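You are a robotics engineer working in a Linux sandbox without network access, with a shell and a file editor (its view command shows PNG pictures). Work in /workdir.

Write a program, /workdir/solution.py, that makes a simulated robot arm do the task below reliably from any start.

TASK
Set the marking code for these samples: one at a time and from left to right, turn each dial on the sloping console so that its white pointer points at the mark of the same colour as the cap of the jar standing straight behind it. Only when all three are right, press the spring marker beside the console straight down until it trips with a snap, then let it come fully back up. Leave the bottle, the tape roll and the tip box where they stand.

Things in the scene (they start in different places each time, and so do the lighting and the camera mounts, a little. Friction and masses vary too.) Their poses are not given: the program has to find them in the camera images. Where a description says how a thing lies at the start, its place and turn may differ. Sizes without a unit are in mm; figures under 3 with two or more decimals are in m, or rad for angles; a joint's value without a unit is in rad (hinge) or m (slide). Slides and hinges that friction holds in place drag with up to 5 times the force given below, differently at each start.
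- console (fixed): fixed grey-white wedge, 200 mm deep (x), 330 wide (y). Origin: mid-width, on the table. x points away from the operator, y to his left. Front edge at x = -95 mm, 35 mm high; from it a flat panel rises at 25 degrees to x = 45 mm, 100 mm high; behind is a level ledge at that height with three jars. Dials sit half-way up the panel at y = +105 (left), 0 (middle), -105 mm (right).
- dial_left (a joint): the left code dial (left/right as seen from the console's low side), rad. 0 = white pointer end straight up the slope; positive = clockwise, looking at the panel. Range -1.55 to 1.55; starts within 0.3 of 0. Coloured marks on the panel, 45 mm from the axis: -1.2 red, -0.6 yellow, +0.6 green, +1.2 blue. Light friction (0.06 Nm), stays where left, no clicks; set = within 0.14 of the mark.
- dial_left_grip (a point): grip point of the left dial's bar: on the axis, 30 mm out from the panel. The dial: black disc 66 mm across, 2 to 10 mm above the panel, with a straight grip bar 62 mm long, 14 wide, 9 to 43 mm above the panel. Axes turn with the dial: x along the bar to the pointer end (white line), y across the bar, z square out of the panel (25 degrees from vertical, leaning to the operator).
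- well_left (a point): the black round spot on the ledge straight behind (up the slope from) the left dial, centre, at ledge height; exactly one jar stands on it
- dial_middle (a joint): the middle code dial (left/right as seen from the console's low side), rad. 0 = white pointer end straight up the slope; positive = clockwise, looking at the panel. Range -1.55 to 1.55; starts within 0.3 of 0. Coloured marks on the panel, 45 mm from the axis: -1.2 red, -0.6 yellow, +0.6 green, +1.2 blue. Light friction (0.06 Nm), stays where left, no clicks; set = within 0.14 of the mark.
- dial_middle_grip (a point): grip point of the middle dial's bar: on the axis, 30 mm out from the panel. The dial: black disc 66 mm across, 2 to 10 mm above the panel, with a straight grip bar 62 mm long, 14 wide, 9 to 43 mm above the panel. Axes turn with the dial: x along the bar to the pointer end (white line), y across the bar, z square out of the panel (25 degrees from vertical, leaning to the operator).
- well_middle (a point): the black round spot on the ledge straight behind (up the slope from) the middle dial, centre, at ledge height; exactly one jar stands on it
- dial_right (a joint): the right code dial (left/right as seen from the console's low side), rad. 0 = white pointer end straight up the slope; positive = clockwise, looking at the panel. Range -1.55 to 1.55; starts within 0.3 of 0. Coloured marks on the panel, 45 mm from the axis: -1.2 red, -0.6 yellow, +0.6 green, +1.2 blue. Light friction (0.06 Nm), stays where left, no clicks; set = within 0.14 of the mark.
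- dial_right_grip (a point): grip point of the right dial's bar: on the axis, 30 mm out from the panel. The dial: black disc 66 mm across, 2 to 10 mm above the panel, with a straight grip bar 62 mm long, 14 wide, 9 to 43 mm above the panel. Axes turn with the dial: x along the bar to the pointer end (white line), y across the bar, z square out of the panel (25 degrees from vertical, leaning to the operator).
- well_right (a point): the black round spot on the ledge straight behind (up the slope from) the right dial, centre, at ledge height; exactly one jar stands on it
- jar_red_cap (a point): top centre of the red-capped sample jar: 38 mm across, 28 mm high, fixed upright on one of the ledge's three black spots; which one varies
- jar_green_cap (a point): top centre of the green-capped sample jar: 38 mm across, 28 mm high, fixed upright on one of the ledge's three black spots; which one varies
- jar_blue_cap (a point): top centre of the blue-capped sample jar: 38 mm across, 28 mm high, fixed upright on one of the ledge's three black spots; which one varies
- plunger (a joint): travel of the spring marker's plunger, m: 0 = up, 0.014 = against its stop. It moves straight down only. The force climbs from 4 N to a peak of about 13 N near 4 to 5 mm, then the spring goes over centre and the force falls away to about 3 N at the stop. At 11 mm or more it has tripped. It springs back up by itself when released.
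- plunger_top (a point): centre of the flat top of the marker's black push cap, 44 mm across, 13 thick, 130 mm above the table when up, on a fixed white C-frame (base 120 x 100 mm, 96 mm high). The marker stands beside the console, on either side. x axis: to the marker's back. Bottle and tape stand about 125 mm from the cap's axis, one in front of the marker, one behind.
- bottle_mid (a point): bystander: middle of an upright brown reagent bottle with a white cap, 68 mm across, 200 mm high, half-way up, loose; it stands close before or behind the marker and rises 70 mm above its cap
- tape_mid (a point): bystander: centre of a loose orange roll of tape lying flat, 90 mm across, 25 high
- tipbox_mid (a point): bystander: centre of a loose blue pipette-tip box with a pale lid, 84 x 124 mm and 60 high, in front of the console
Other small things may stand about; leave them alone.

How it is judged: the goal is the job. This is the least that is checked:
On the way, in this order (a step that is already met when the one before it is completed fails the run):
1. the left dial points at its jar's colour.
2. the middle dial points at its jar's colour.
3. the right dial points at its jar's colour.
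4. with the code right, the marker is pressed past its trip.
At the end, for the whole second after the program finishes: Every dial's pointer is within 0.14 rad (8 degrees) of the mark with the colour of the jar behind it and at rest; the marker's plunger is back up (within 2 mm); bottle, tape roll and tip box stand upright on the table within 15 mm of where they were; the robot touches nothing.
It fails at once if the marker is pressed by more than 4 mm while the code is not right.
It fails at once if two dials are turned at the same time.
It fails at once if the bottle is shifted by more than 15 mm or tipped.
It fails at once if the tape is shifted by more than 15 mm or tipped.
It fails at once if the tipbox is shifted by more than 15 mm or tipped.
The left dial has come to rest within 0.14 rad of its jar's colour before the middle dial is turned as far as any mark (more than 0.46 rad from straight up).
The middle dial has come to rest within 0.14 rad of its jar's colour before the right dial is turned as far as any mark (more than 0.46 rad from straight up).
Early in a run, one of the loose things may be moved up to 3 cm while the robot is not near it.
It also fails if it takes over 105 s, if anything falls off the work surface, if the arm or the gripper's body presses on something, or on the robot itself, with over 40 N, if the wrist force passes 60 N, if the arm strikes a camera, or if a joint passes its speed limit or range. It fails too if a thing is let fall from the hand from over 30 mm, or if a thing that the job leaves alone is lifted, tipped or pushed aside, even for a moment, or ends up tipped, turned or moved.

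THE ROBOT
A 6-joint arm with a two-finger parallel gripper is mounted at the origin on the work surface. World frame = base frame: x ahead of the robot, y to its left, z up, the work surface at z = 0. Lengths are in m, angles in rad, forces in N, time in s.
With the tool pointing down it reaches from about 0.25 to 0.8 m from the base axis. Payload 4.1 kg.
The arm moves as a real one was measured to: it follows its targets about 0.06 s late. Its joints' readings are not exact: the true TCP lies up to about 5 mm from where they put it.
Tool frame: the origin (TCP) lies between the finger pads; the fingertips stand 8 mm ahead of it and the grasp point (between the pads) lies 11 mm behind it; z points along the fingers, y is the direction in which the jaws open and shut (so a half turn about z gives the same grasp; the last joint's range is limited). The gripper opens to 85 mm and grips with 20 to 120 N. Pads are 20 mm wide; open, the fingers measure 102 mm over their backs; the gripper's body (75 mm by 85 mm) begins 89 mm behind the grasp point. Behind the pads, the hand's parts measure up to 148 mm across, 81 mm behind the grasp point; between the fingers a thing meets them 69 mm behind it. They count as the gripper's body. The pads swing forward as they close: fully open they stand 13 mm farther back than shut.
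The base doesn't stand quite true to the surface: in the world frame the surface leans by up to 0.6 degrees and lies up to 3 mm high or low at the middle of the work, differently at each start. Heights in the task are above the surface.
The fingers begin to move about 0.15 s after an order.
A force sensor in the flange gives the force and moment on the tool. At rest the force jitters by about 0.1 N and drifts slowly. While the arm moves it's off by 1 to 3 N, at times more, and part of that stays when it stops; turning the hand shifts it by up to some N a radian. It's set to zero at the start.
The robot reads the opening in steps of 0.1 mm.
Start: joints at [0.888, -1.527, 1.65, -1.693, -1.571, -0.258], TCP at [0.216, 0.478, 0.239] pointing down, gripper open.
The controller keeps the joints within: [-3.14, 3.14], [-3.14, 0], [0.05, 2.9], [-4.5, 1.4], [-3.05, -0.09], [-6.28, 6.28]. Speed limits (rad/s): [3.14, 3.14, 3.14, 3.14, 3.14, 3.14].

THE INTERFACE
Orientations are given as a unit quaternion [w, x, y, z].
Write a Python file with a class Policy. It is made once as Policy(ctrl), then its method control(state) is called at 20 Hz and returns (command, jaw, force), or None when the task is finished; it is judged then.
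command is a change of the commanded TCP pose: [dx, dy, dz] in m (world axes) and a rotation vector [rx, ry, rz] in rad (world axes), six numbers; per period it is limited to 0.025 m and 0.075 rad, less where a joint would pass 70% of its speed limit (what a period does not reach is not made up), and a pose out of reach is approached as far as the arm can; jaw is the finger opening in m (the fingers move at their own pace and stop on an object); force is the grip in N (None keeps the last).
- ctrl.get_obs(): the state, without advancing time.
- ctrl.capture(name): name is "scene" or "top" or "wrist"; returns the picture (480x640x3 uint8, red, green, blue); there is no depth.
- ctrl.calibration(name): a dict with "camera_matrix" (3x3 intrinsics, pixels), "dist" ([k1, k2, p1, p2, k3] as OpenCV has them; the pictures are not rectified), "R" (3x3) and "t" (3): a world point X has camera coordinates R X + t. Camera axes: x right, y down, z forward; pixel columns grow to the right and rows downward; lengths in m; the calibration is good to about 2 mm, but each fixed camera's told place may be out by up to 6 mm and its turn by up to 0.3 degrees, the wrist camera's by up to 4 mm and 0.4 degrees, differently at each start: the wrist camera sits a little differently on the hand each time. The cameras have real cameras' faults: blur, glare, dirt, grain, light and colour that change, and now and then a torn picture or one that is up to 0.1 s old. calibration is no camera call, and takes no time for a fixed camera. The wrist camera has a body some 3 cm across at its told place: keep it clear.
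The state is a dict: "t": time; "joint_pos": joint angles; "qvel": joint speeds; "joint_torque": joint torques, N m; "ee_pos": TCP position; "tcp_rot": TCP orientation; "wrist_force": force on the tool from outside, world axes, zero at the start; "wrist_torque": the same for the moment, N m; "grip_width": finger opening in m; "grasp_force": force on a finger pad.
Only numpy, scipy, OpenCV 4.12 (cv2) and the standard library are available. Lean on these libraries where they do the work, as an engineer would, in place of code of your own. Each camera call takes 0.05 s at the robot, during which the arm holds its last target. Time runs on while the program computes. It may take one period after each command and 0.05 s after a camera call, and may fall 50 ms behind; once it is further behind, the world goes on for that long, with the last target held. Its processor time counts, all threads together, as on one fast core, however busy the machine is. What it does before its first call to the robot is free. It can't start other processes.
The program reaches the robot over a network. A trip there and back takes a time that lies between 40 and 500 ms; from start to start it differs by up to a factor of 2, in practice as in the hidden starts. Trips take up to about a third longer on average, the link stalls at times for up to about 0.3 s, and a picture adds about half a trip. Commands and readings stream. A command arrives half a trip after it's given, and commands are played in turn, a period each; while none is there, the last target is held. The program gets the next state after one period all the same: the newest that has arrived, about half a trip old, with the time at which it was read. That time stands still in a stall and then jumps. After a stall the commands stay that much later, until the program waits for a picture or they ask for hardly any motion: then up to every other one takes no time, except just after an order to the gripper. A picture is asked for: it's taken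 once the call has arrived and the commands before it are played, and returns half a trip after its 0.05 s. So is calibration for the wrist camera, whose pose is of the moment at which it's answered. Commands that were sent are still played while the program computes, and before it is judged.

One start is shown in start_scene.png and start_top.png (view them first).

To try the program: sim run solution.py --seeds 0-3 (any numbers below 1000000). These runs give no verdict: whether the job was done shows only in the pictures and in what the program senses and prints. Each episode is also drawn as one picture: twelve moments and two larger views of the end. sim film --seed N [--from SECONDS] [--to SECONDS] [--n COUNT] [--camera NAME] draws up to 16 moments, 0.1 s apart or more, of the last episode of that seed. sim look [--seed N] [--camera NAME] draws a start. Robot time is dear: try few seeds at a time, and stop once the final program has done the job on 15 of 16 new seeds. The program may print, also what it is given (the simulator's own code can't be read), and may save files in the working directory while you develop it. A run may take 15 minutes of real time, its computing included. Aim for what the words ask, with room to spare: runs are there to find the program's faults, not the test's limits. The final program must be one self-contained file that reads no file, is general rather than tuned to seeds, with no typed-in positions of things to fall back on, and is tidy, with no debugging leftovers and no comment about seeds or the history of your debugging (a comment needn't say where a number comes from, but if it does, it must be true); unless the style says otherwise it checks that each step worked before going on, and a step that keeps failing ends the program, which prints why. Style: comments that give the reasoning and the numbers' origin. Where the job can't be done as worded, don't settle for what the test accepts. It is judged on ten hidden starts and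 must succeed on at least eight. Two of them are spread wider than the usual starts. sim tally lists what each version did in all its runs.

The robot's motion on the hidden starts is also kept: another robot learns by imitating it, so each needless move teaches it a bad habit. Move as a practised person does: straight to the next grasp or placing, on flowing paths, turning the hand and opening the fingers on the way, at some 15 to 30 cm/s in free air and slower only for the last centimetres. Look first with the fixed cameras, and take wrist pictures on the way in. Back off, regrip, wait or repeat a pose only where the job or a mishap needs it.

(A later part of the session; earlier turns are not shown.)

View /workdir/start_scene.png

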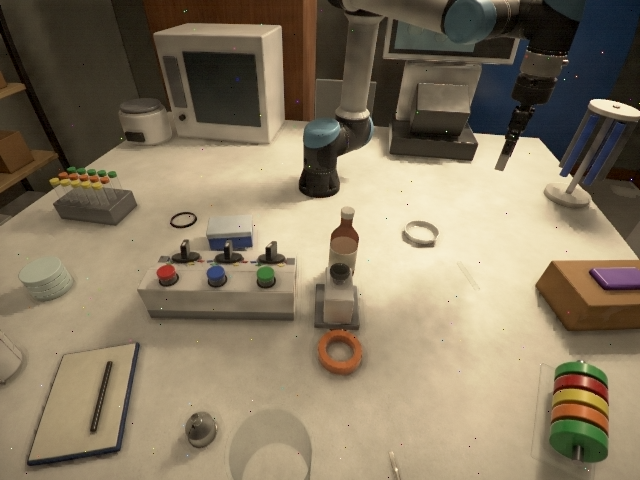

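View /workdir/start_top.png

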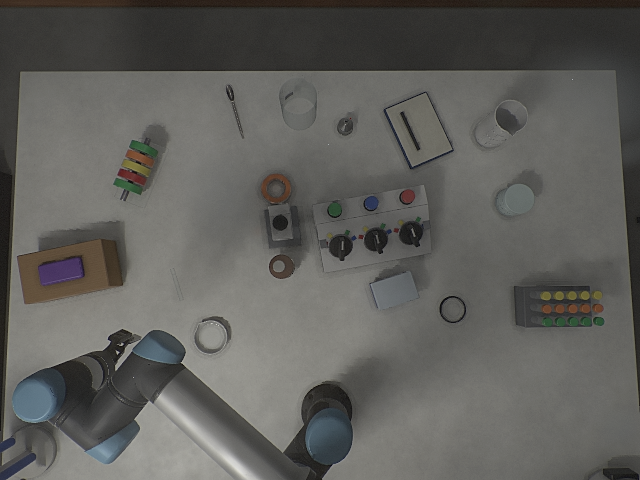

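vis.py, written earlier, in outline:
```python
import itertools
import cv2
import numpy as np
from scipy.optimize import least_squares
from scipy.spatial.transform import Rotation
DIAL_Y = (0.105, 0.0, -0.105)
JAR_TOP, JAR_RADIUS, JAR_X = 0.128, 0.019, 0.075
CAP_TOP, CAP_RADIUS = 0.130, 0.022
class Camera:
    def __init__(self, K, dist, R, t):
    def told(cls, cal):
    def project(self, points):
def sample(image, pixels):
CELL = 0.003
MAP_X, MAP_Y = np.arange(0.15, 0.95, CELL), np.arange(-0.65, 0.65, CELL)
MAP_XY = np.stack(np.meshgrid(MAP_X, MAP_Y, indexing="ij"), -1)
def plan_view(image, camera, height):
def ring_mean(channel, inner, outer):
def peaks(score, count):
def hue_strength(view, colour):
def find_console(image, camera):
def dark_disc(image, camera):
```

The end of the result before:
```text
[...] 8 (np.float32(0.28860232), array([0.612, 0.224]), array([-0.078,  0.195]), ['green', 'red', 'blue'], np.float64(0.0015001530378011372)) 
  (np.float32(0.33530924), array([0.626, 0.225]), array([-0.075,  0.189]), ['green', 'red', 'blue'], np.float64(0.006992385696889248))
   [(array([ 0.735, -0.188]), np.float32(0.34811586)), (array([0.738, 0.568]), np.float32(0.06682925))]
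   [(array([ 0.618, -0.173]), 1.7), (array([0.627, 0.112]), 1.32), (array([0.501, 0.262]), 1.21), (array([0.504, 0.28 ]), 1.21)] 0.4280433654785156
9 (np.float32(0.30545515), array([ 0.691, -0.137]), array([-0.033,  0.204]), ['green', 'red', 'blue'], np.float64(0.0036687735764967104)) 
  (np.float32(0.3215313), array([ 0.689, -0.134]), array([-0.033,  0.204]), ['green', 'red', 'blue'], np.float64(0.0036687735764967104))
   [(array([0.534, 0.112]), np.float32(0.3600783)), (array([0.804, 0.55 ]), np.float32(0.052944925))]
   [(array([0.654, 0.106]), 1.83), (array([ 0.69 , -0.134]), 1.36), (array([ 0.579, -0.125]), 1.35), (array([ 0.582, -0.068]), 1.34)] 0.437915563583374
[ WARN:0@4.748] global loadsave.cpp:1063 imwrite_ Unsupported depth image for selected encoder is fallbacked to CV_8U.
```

```bash
cd /workdir; cat vis.py > ex1.py; cat >> ex1.py <<'E'
import pickle
TILT=np.radians(25)
DOWN=Rotation.from_euler('x',np.pi)
class Policy:
    def __init__(s, ctrl):
        s.c=ctrl; s.st=ctrl.get_obs(); s.p=s.st['ee_pos'].copy(); s.R=Rotation.from_quat(s.st['tcp_rot'],scalar_first=True)
        s.jaw=0.085; s.force=20; s.g=s.run(); s.log=[]; s.pics=[]
    def control(s,st):
        s.st=st
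        try: p,R=next(s.g)
        except StopIteration:
            pickle.dump((s.log,s.pics),open('/workdir/data/e_%d.pkl'%s.id,'wb')); print(s.id); return None
        cmd=np.r_[p-s.p,(R*s.R.inv()).as_rotvec()]; s.p,s.R=p,R
        s.log.append((st,p,R.as_quat(),s.jaw))
        return cmd,s.jaw,s.force
    def move(s,*legs):
        R0=s.R; pts=[np.r_[s.p,0,0,0]]; T=[0]; Rp=R0
        for p,R,v in legs:
            q=np.r_[p,(R*R0.inv()).as_rotvec()]
            T.append(T[-1]+max(np.linalg.norm(q[:3]-pts[-1][:3])/v,(R*Rp.inv()).magnitude()/1.2,0.01)); pts.append(q); Rp=R
        k=np.hanning(11)[1:-1]; k/=k.sum()
        t=np.arange(-7,T[-1]/0.05+9)*0.05
        P=np.array([np.convolve(np.interp(t,T,c),k,'valid') for c in np.array(pts).T]).T
        for q in P: yield q[:3],Rotation.from_rotvec(q[3:])*R0
    def hold(s,n):
        for _ in range(n): yield s.p,s.R
    def pic(s,n):
        im=s.c.capture('wrist'); o=s.c.get_obs(); s.pics.append((n,im,o,s.c.calibration('wrist'),s.p,s.R.as_quat()))
    def run(s):
        top=s.c.capture('top'); sc=s.c.capture('scene'); s.id=int(top.sum())%100000
        T,S=Camera.told(s.c.calibration('top')),Camera.told(s.c.calibration('scene'))
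        a=find_console(top,T); b=find_console(sc,S)
        cap=peaks(dark_disc(top,T)+cv2.dilate(dark_disc(sc,S),np.ones((7,7))),1)[0][0]
        yaw=np.arctan2(-a[2][0],a[2][1]); Rc=Rotation.from_euler('z',yaw)
        o=np.r_[(a[1]+b[1])/2,0]-Rc.apply([JAR_X,0,0]); Rp=Rc*Rotation.from_euler('y',-TILT); n=Rp.apply([0,0,1])
        ax=o+Rc.apply([-0.025,0.105,0.0675]); print(o,yaw,cap)
        s.pics.append(('est',o,yaw,a[3],cap))
        s.jaw=0.04
        h=ax+n*0.14
        yield from s.move((np.r_[(s.p[:2]*0.3+h[:2]*0.7),0.25],Rp*DOWN,0.28),(h,Rp*DOWN,0.25))
        yield from s.hold(3); s.pic('h140')
        yield from s.move((ax+n*0.09,Rp*DOWN,0.2)); yield from s.hold(3); s.pic('h90')
        yield from s.move((ax+n*0.065,Rp*Rotation.from_euler('z',-1.2)*DOWN,0.2)); yield from s.hold(3); s.pic('h65')
        yield from s.move((ax+n*0.09+Rc.apply([0,-0.105,0]),Rp*DOWN,0.2)); yield from s.hold(3); s.pic('m90')
        s.jaw=0
        yield from s.move((np.r_[s.p[:2],0.25],DOWN,0.25),(np.r_[cap,0.25],DOWN,0.25),(np.r_[cap,0.225],DOWN,0.25)); yield from s.hold(3); s.pic('cap')
        yield from s.move((np.r_[cap,0.15],DOWN,0.2))
        z=0.15
        for i in range(90):
            f=s.st['wrist_force'][2]
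            if i==0:f0=f
            if f-f0>22 or z<0.112: break
            z-=0.0005; yield np.r_[cap,z],DOWN
        yield from s.hold(5)
        yield from s.move((np.r_[cap,0.17],DOWN,0.1))
E
sim run ex1.py --seeds 0,1 ; ls data
```

```text
seed 0: stopped at 15.92 s: the force at the wrist passed 60 N (15.92 s, 0.08 s of it while the program computed)
  peaks (forces smoothed over 0.04 s; joint_speed as a share of its limit): {'wrist_N': 60.06, 'joint_speed': 0.6}
  printed:
    [0.54763357 0.16895266 0.        ] -0.29008693232102806 [ 0.582 -0.128]
seed 1: ran (19.08 s, 0.18 s of it while the program computed)
  peaks (forces smoothed over 0.04 s; joint_speed as a share of its limit): {'wrist_N': 55.45, 'joint_speed': 0.62}
  printed:
    [ 0.56176072 -0.23384428  0.        ] -0.2171113147349052 [0.57 0.1 ]
    73544
seed 0 drawn, picture: /workdir/pics/film_13_0.png
seed 1 drawn, picture: /workdir/pics/film_13_1.png
2 run
e_73544.pkl
s0.pkl
s1.pkl
s2.pkl
s3.pkl
s4.pkl
s5.pkl
s6.pkl
s7.pkl
s8.pkl
s9.pkl
```

```bash
cd /workdir; python3 - <<'E'
import pickle,numpy as np,cv2
from scipy.spatial.transform import Rotation as Ro
np.set_printoptions(precision=4,suppress=True,linewidth=200)
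log,pics=pickle.load(open('data/e_73544.pkl','rb'))
for n,im,o,c,p,q in pics[1:]:
    Rt=Ro.from_quat(o['tcp_rot'],scalar_first=True).as_matrix();C=-c['R'].T@c['t']
    print(n,o['t'],(o['ee_pos']-p)*1e3,(Ro.from_matrix(Rt)*Ro.from_quat(q).inv()).as_rotvec(),Rt.T@(C-o['ee_pos']),o['grip_width'],o['wrist_force'],o['joint_pos'])
for st,p,q,j in log[-85:-5]: print(round(st['t'],3),round(p[2]*1e3,2),round(st['ee_pos'][2]*1e3,2),st['wrist_force'].round(2),st['grip_width'])
print()
for st,p,q,j in log[:30]: print(round(st['t'],3),p,st['ee_pos'],st['wrist_force'].round(2),st['grip_width'])
I=[p[1] for p in pics[1:]]; I.append(I[0]*0)
cv2.imwrite('a.png',np.vstack([np.hstack(I[:3]),np.hstack(I[3:])])[...,::-1])
E
```

View /workdir/a.png

```text
h140 4.0083 [-0.0076 -0.0181 -0.0192] [ 0.  0. -0.] [ 0.0815  0.0215 -0.1804] 0.03996 [-11.5542   2.0069  -2.6053] [-0.576  -1.7822  2.1798 -2.3801 -1.4218 -0.3277]
h90 5.2917 [ 0.003  -0.     -0.0054] [ 0.  0. -0.] [ 0.0815  0.0215 -0.1804] 0.03996 [-11.4106   1.4356  -1.3988] [-0.5567 -1.6635  2.2138 -2.5353 -1.4295 -0.3099]
h65 7.325 [ 0.0053 -0.0032  0.0004] [ 0. -0. -0.] [ 0.0815  0.0215 -0.1804] 0.03996 [-13.221    8.679   -3.5776] [-0.5478 -1.5987  2.2239 -2.6113 -1.4331  0.8983]
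m90 9.3083 [ 0.0017  0.0043 -0.009 ] [0. 0. 0.] [ 0.0815  0.0215 -0.1804] 0.03996 [-10.92     1.0639  -1.9292] [-0.7964 -1.6371  2.1784 -2.4842 -1.3373 -0.5351]
cap 12.125 [ 0.0007  0.0065 -0.0229] [ 0.  0. -0.] [ 0.0815  0.0215 -0.1804] 0.0 [-7.4573 -0.883   0.118 ] [-0.06   -1.3934  1.5363 -1.7136 -1.5708 -0.06  ]
13.333 147.0 149.76 [-7.46  0.12  0.53] 0.0
13.375 146.5 149.44 [-7.52  0.04  0.57] 0.0
13.45 146.0 148.75 [-7.68 -0.36  0.74] 0.0
13.5 145.5 148.23 [-7.88  0.07  0.78] 0.0
13.55 145.0 147.75 [-7.49  0.11  0.39] 0.0
13.592 144.5 147.31 [-7.67 -0.67  0.17] 0.0
13.6 144.0 147.24 [-7.71 -0.44  0.25] 0.0
13.7 143.5 146.23 [-7.9  -0.2  -0.26] 0.0
13.742 143.0 145.82 [-7.62 -0.16  0.2 ] 0.0
13.8 142.5 145.36 [-7.4  -0.25 -0.25] 0.0
13.842 142.0 144.97 [-7.76 -0.05 -0.5 ] 0.0
13.892 141.5 144.49 [-7.99 -0.2  -0.42] 0.0
13.95 141.0 143.89 [-8.21 -0.04 -0.18] 0.0
14.0 140.5 143.38 [-7.74 -0.23  0.16] 0.0
14.042 140.0 142.99 [-7.78 -0.34  0.47] 0.0
14.092 139.5 142.48 [-7.94  0.01  0.47] 0.0
14.133 139.0 142.07 [-7.99 -0.14  0.15] 0.0
14.192 138.5 141.49 [-7.37 -0.24  0.72] 0.0
14.25 138.0 140.91 [-7.73 -0.3   0.78] 0.0
14.3 137.5 140.39 [-8.1  -0.32  0.11] 0.0
14.342 137.0 139.98 [-8.37 -0.35  0.44] 0.0
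14.392 136.5 139.5 [-8.31 -0.51  0.14] 0.0
14.45 136.0 138.89 [-8.68 -0.03 -0.12] 0.0
14.5 135.5 138.39 [-8.39  0.16 -0.39] 0.0
14.533 135.0 138.07 [-8.1  -0.07 -0.06] 0.0
14.583 134.5 137.56 [-8.04  0.12  0.02] 0.0
14.642 134.0 136.98 [-7.96  0.2   0.53] 0.0
14.7 133.5 136.38 [-7.48 -0.1   0.26] 0.0
14.75 133.0 135.9 [-7.57 -0.46  0.12] 0.0
14.792 132.5 135.51 [-7.63 -0.55  0.26] 0.0
14.842 132.0 135.0 [-7.75  0.12  0.45] 0.0
14.858 131.5 134.8 [-8.34  0.05  3.24] 0.0
14.95 131.0 134.17 [-11.39  -0.16   6.7 ] 0.0
15.0 130.5 133.79 [-11.78  -0.76   8.34] 0.0
15.042 130.0 133.46 [-12.7   -0.54   9.26] 0.0
15.092 129.5 133.03 [-13.38  -0.96  10.82] 0.0
15.15 129.0 132.51 [-14.43  -1.14  11.64] 0.0
15.2 128.5 132.1 [-14.48  -0.81  11.95] 0.0
15.242 128.0 131.69 [-14.74  -0.3   12.2 ] 0.0
15.3 127.5 131.16 [-15.65  -0.2   12.5 ] 0.0
15.35 127.0 130.66 [-15.18  -0.68  13.13] 0.0
15.4 126.5 130.14 [-15.33  -0.4   13.1 ] 0.0
15.45 126.0 129.63 [-15.48  -0.82  13.07] 0.0
15.483 125.5 129.3 [-15.55  -0.85  12.94] 0.0
15.533 125.0 128.79 [-15.61  -0.42  12.09] 0.0
15.533 124.5 128.79 [-15.61  -0.42  12.09] 0.0
15.633 124.0 127.7 [-15.63  -0.89  10.77] 0.0
15.692 123.5 127.07 [-15.08  -0.4   10.13] 0.0
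15.75 123.0 126.43 [-15.25   0.06   9.33] 0.0
15.8 122.5 125.87 [-14.56  -0.32   8.41] 0.0
15.85 122.0 125.32 [-14.49  -0.25   8.06] 0.0
15.9 121.5 124.76 [-14.18  -0.29   6.68] 0.0
15.95 121.0 124.21 [-13.73  -0.6    6.52] 0.0
15.983 120.5 123.85 [-13.46  -0.55   6.01] 0.0
16.05 120.0 123.1 [-12.86  -0.49   5.32] -0.0
16.092 119.5 122.69 [-12.27  -1.     4.78] -0.0
16.142 119.0 122.15 [-11.57  -0.87   3.96] -0.0
16.183 118.5 121.73 [-11.51  -0.22   3.88] -0.0
16.242 118.0 121.12 [-10.98  -0.07   3.67] -0.0
16.3 117.5 120.67 [-14.54   0.18  12.32] -0.0
16.35 117.0 120.58 [-17.61  -0.39  18.65] 0.0
16.4 117.0 120.45 [-20.49  -0.6   24.81] 0.0
16.417 117.0 120.42 [-21.45  -0.45  26.95] 0.0
16.467 117.0 120.33 [-24.52  -0.55  33.1 ] 0.0
16.55 117.0 120.16 [-29.85  -0.43  43.42] 0.0
16.592 117.0 120.06 [-32.19  -0.63  48.67] 0.0
16.6 117.1 120.04 [-32.7   -0.62  49.65] 0.0
16.65 117.54 120.03 [-33.52  -0.57  50.81] 0.0
16.742 118.63 120.06 [-33.03  -0.65  49.59] 0.0
16.8 120.63 120.07 [-33.22  -0.75  49.28] 0.0
16.85 123.63 120.07 [-33.02  -0.65  48.83] 0.0
16.9 127.54 120.13 [-31.4   -0.72  45.43] 0.0
16.942 132.1 120.19 [-29.79  -0.71  41.41] 0.0
16.992 137.0 120.42 [-23.97  -0.9   27.85] 0.0
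17.05 142.0 121.04 [-9.61 -0.37  2.27] -0.0
17.1 147.0 122.76 [-9.77  0.26  2.47] -0.0
17.15 151.96 126.03 [-10.45   0.71   6.74] -0.0
17.167 156.73 127.4 [-11.06   0.52   8.79] -0.0
17.217 161.03 132.07 [-11.6   -0.22  10.02] -0.0
17.275 164.57 137.56 [-8.   -0.82 -0.35] 0.0

0.0 [0.2165 0.4781 0.2392] [0.2164 0.4783 0.2392] [0. 0. 0.] 0.085455
0.683 [0.217  0.477  0.2392] [0.2164 0.4783 0.2392] [ 0.2   0.24 -0.07] 0.085455
0.692 [0.2184 0.4742 0.2393] [0.2164 0.4783 0.2392] [-0.04 -0.02  0.03] 0.085455
0.742 [0.2208 0.4692 0.2394] [0.2164 0.4783 0.2392] [ 0.   -0.14  0.19] 0.085455
0.833 [0.2244 0.4616 0.2396] [0.2164 0.4783 0.2392] [-0.08  0.15  0.14] 0.085455
0.892 [0.2292 0.4518 0.2399] [0.2165 0.4781 0.2392] [-0.12  0.49 -0.1 ] 0.085455
0.933 [0.2348 0.4403 0.2402] [0.2168 0.4776 0.2392] [-0.75  1.45 -0.1 ] 0.085455
0.958 [0.2407 0.4279 0.2405] [0.2171 0.4768 0.2391] [-0.09  1.29 -0.65] 0.085455
1.042 [0.2468 0.4153 0.2408] [0.2198 0.4714 0.2392] [-0.81  1.43  0.45] 0.07452
1.092 [0.2529 0.4027 0.2411] [0.2229 0.465  0.2394] [-1.58  2.19 -0.15] 0.06696
1.133 [0.259  0.3901 0.2415] [0.2264 0.4579 0.2396] [-1.61  1.59 -0.24] 0.06075
1.183 [0.2651 0.3775 0.2418] [0.2314 0.4475 0.2399] [-2.04  0.67 -0.57] 0.05319
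1.242 [0.2712 0.3649 0.2421] [0.238  0.4337 0.2403] [-1.23  0.12 -0.7 ] 0.04455
1.292 [0.2773 0.3523 0.2425] [0.2441 0.4212 0.2406] [-1.72 -0.39  1.38] 0.04023
1.342 [0.2833 0.3397 0.2428] [0.2501 0.4086 0.241 ] [-1.21 -0.66  0.64] 0.03996
1.375 [0.2894 0.3271 0.2431] [0.2542 0.4002 0.2413] [-1.22 -0.02  0.48] 0.03996
1.425 [0.2955 0.3145 0.2434] [0.2603 0.3876 0.2416] [-0.47  0.15 -0.64] 0.03996
1.467 [0.3016 0.3019 0.2438] [0.2654 0.3771 0.2419] [-1.87 -0.17 -1.  ] 0.03996
1.517 [0.3077 0.2893 0.2441] [0.2715 0.3645 0.2422] [-2.84 -1.7   0.38] 0.03996
1.592 [0.3138 0.2767 0.2444] [0.2806 0.3456 0.2427] [-4.45  0.44 -1.22] 0.03996
1.642 [0.3199 0.2641 0.2448] [0.2867 0.333  0.243 ] [-5.18  0.67 -0.66] 0.03996
1.683 [0.326  0.2515 0.2451] [0.2918 0.3225 0.2433] [-4.96 -1.16 -0.38] 0.03996
1.725 [0.3321 0.2389 0.2454] [0.2968 0.312  0.2436] [-5.39 -1.32 -0.31] 0.03996
1.775 [0.3382 0.2263 0.2458] [0.3029 0.2994 0.2439] [-5.9  -0.69 -0.39] 0.03996
1.842 [0.3442 0.2137 0.2461] [0.311  0.2826 0.2443] [-5.36 -0.58  1.21] 0.03996
1.892 [0.3503 0.2011 0.2464] [0.3171 0.27   0.2447] [-6.4  -1.44  0.58] 0.03996
1.942 [0.3564 0.1885 0.2467] [0.3232 0.2574 0.245 ] [-4.8   0.2  -0.77] 0.03996
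1.992 [0.3625 0.1759 0.2471] [0.3293 0.2448 0.2453] [-7.09 -0.8  -0.53] 0.03996
2.008 [0.3686 0.1633 0.2474] [0.3313 0.2406 0.2454] [-6.65 -1.15 -1.32] 0.03996
2.058 [0.3747 0.1507 0.2477] [0.3375 0.228  0.2458] [-8.32 -0.97 -0.9 ] 0.03996
```

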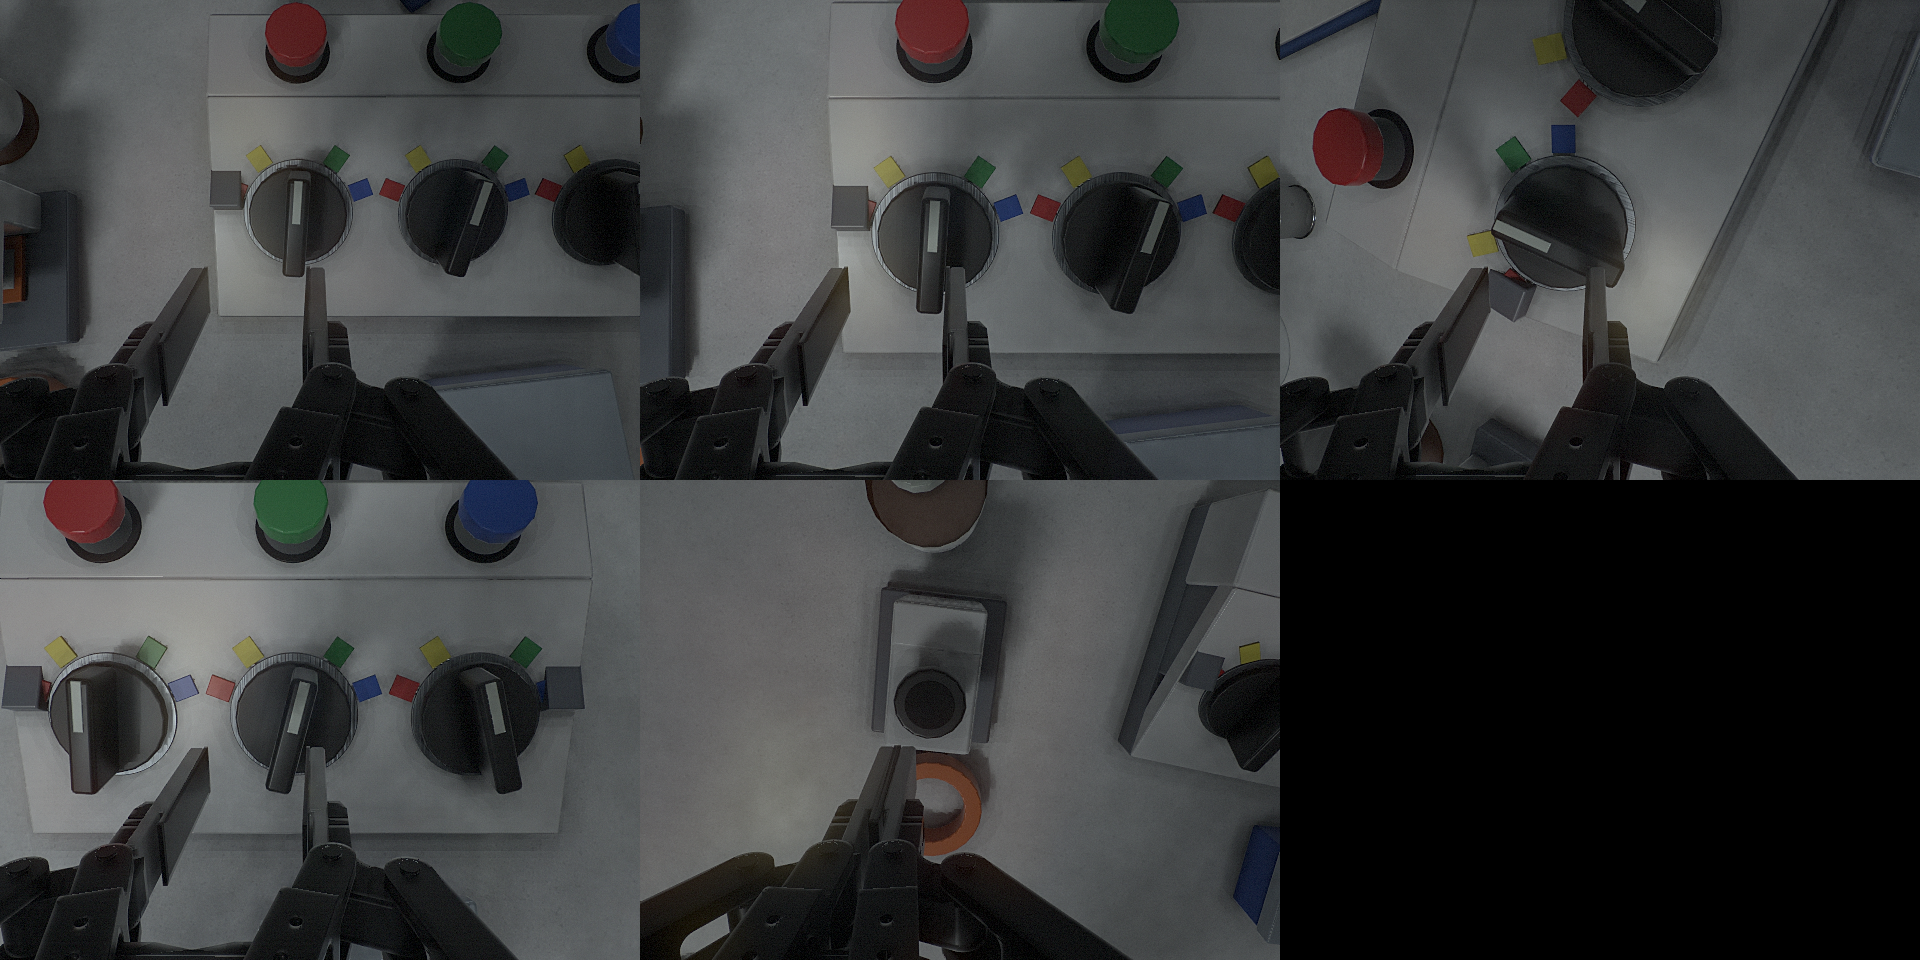

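```bash
cd /workdir; cat > t2.py <<'E'
from vis import *
import pickle
np.set_printoptions(precision=4,suppress=True,linewidth=200)
log,pics=pickle.load(open('data/e_73544.pkl','rb'))
_,o,yaw,cols,cap=pics[0]
Rc=Rotation.from_euler('z',yaw);Rp=Rc*Rotation.from_euler('y',-np.radians(25)); c=o+Rc.apply([-0.025,0,0.0675])
u,v=np.meshgrid(np.arange(0.07,-0.05,-0.00025),np.arange(0.19,-0.19,-0.00025),indexing='ij')
O=[]
for n,im,ob,cal,p,q in pics[2:5]:
    P=c+Rp.apply(np.c_[u.ravel(),v.ravel(),0*u.ravel()]).reshape(u.shape+(3,))
    O.append(sample(im,Camera.told(cal).project(P)))
cv2.imwrite('a.png',np.clip(np.vstack(O)[...,::-1]*1.7,0,255).astype('uint8'))
O=[]
for s in (0,3,4,7):
    d=pickle.load(open(f'data/s{s}.pkl','rb'))
    im=d['wrist'][250:450,30:460].astype(float); im=np.clip(im/np.median(im)*170,0,255)
    O.append(cv2.resize(im.astype('uint8'),None,fx=2.2,fy=2.2,interpolation=cv2.INTER_CUBIC))
cv2.imwrite('b.png',np.vstack([np.hstack(O[:2]),np.hstack(O[2:])])[...,::-1])
E
python3 t2.py
```

View /workdir/a.png

View /workdir/b.png

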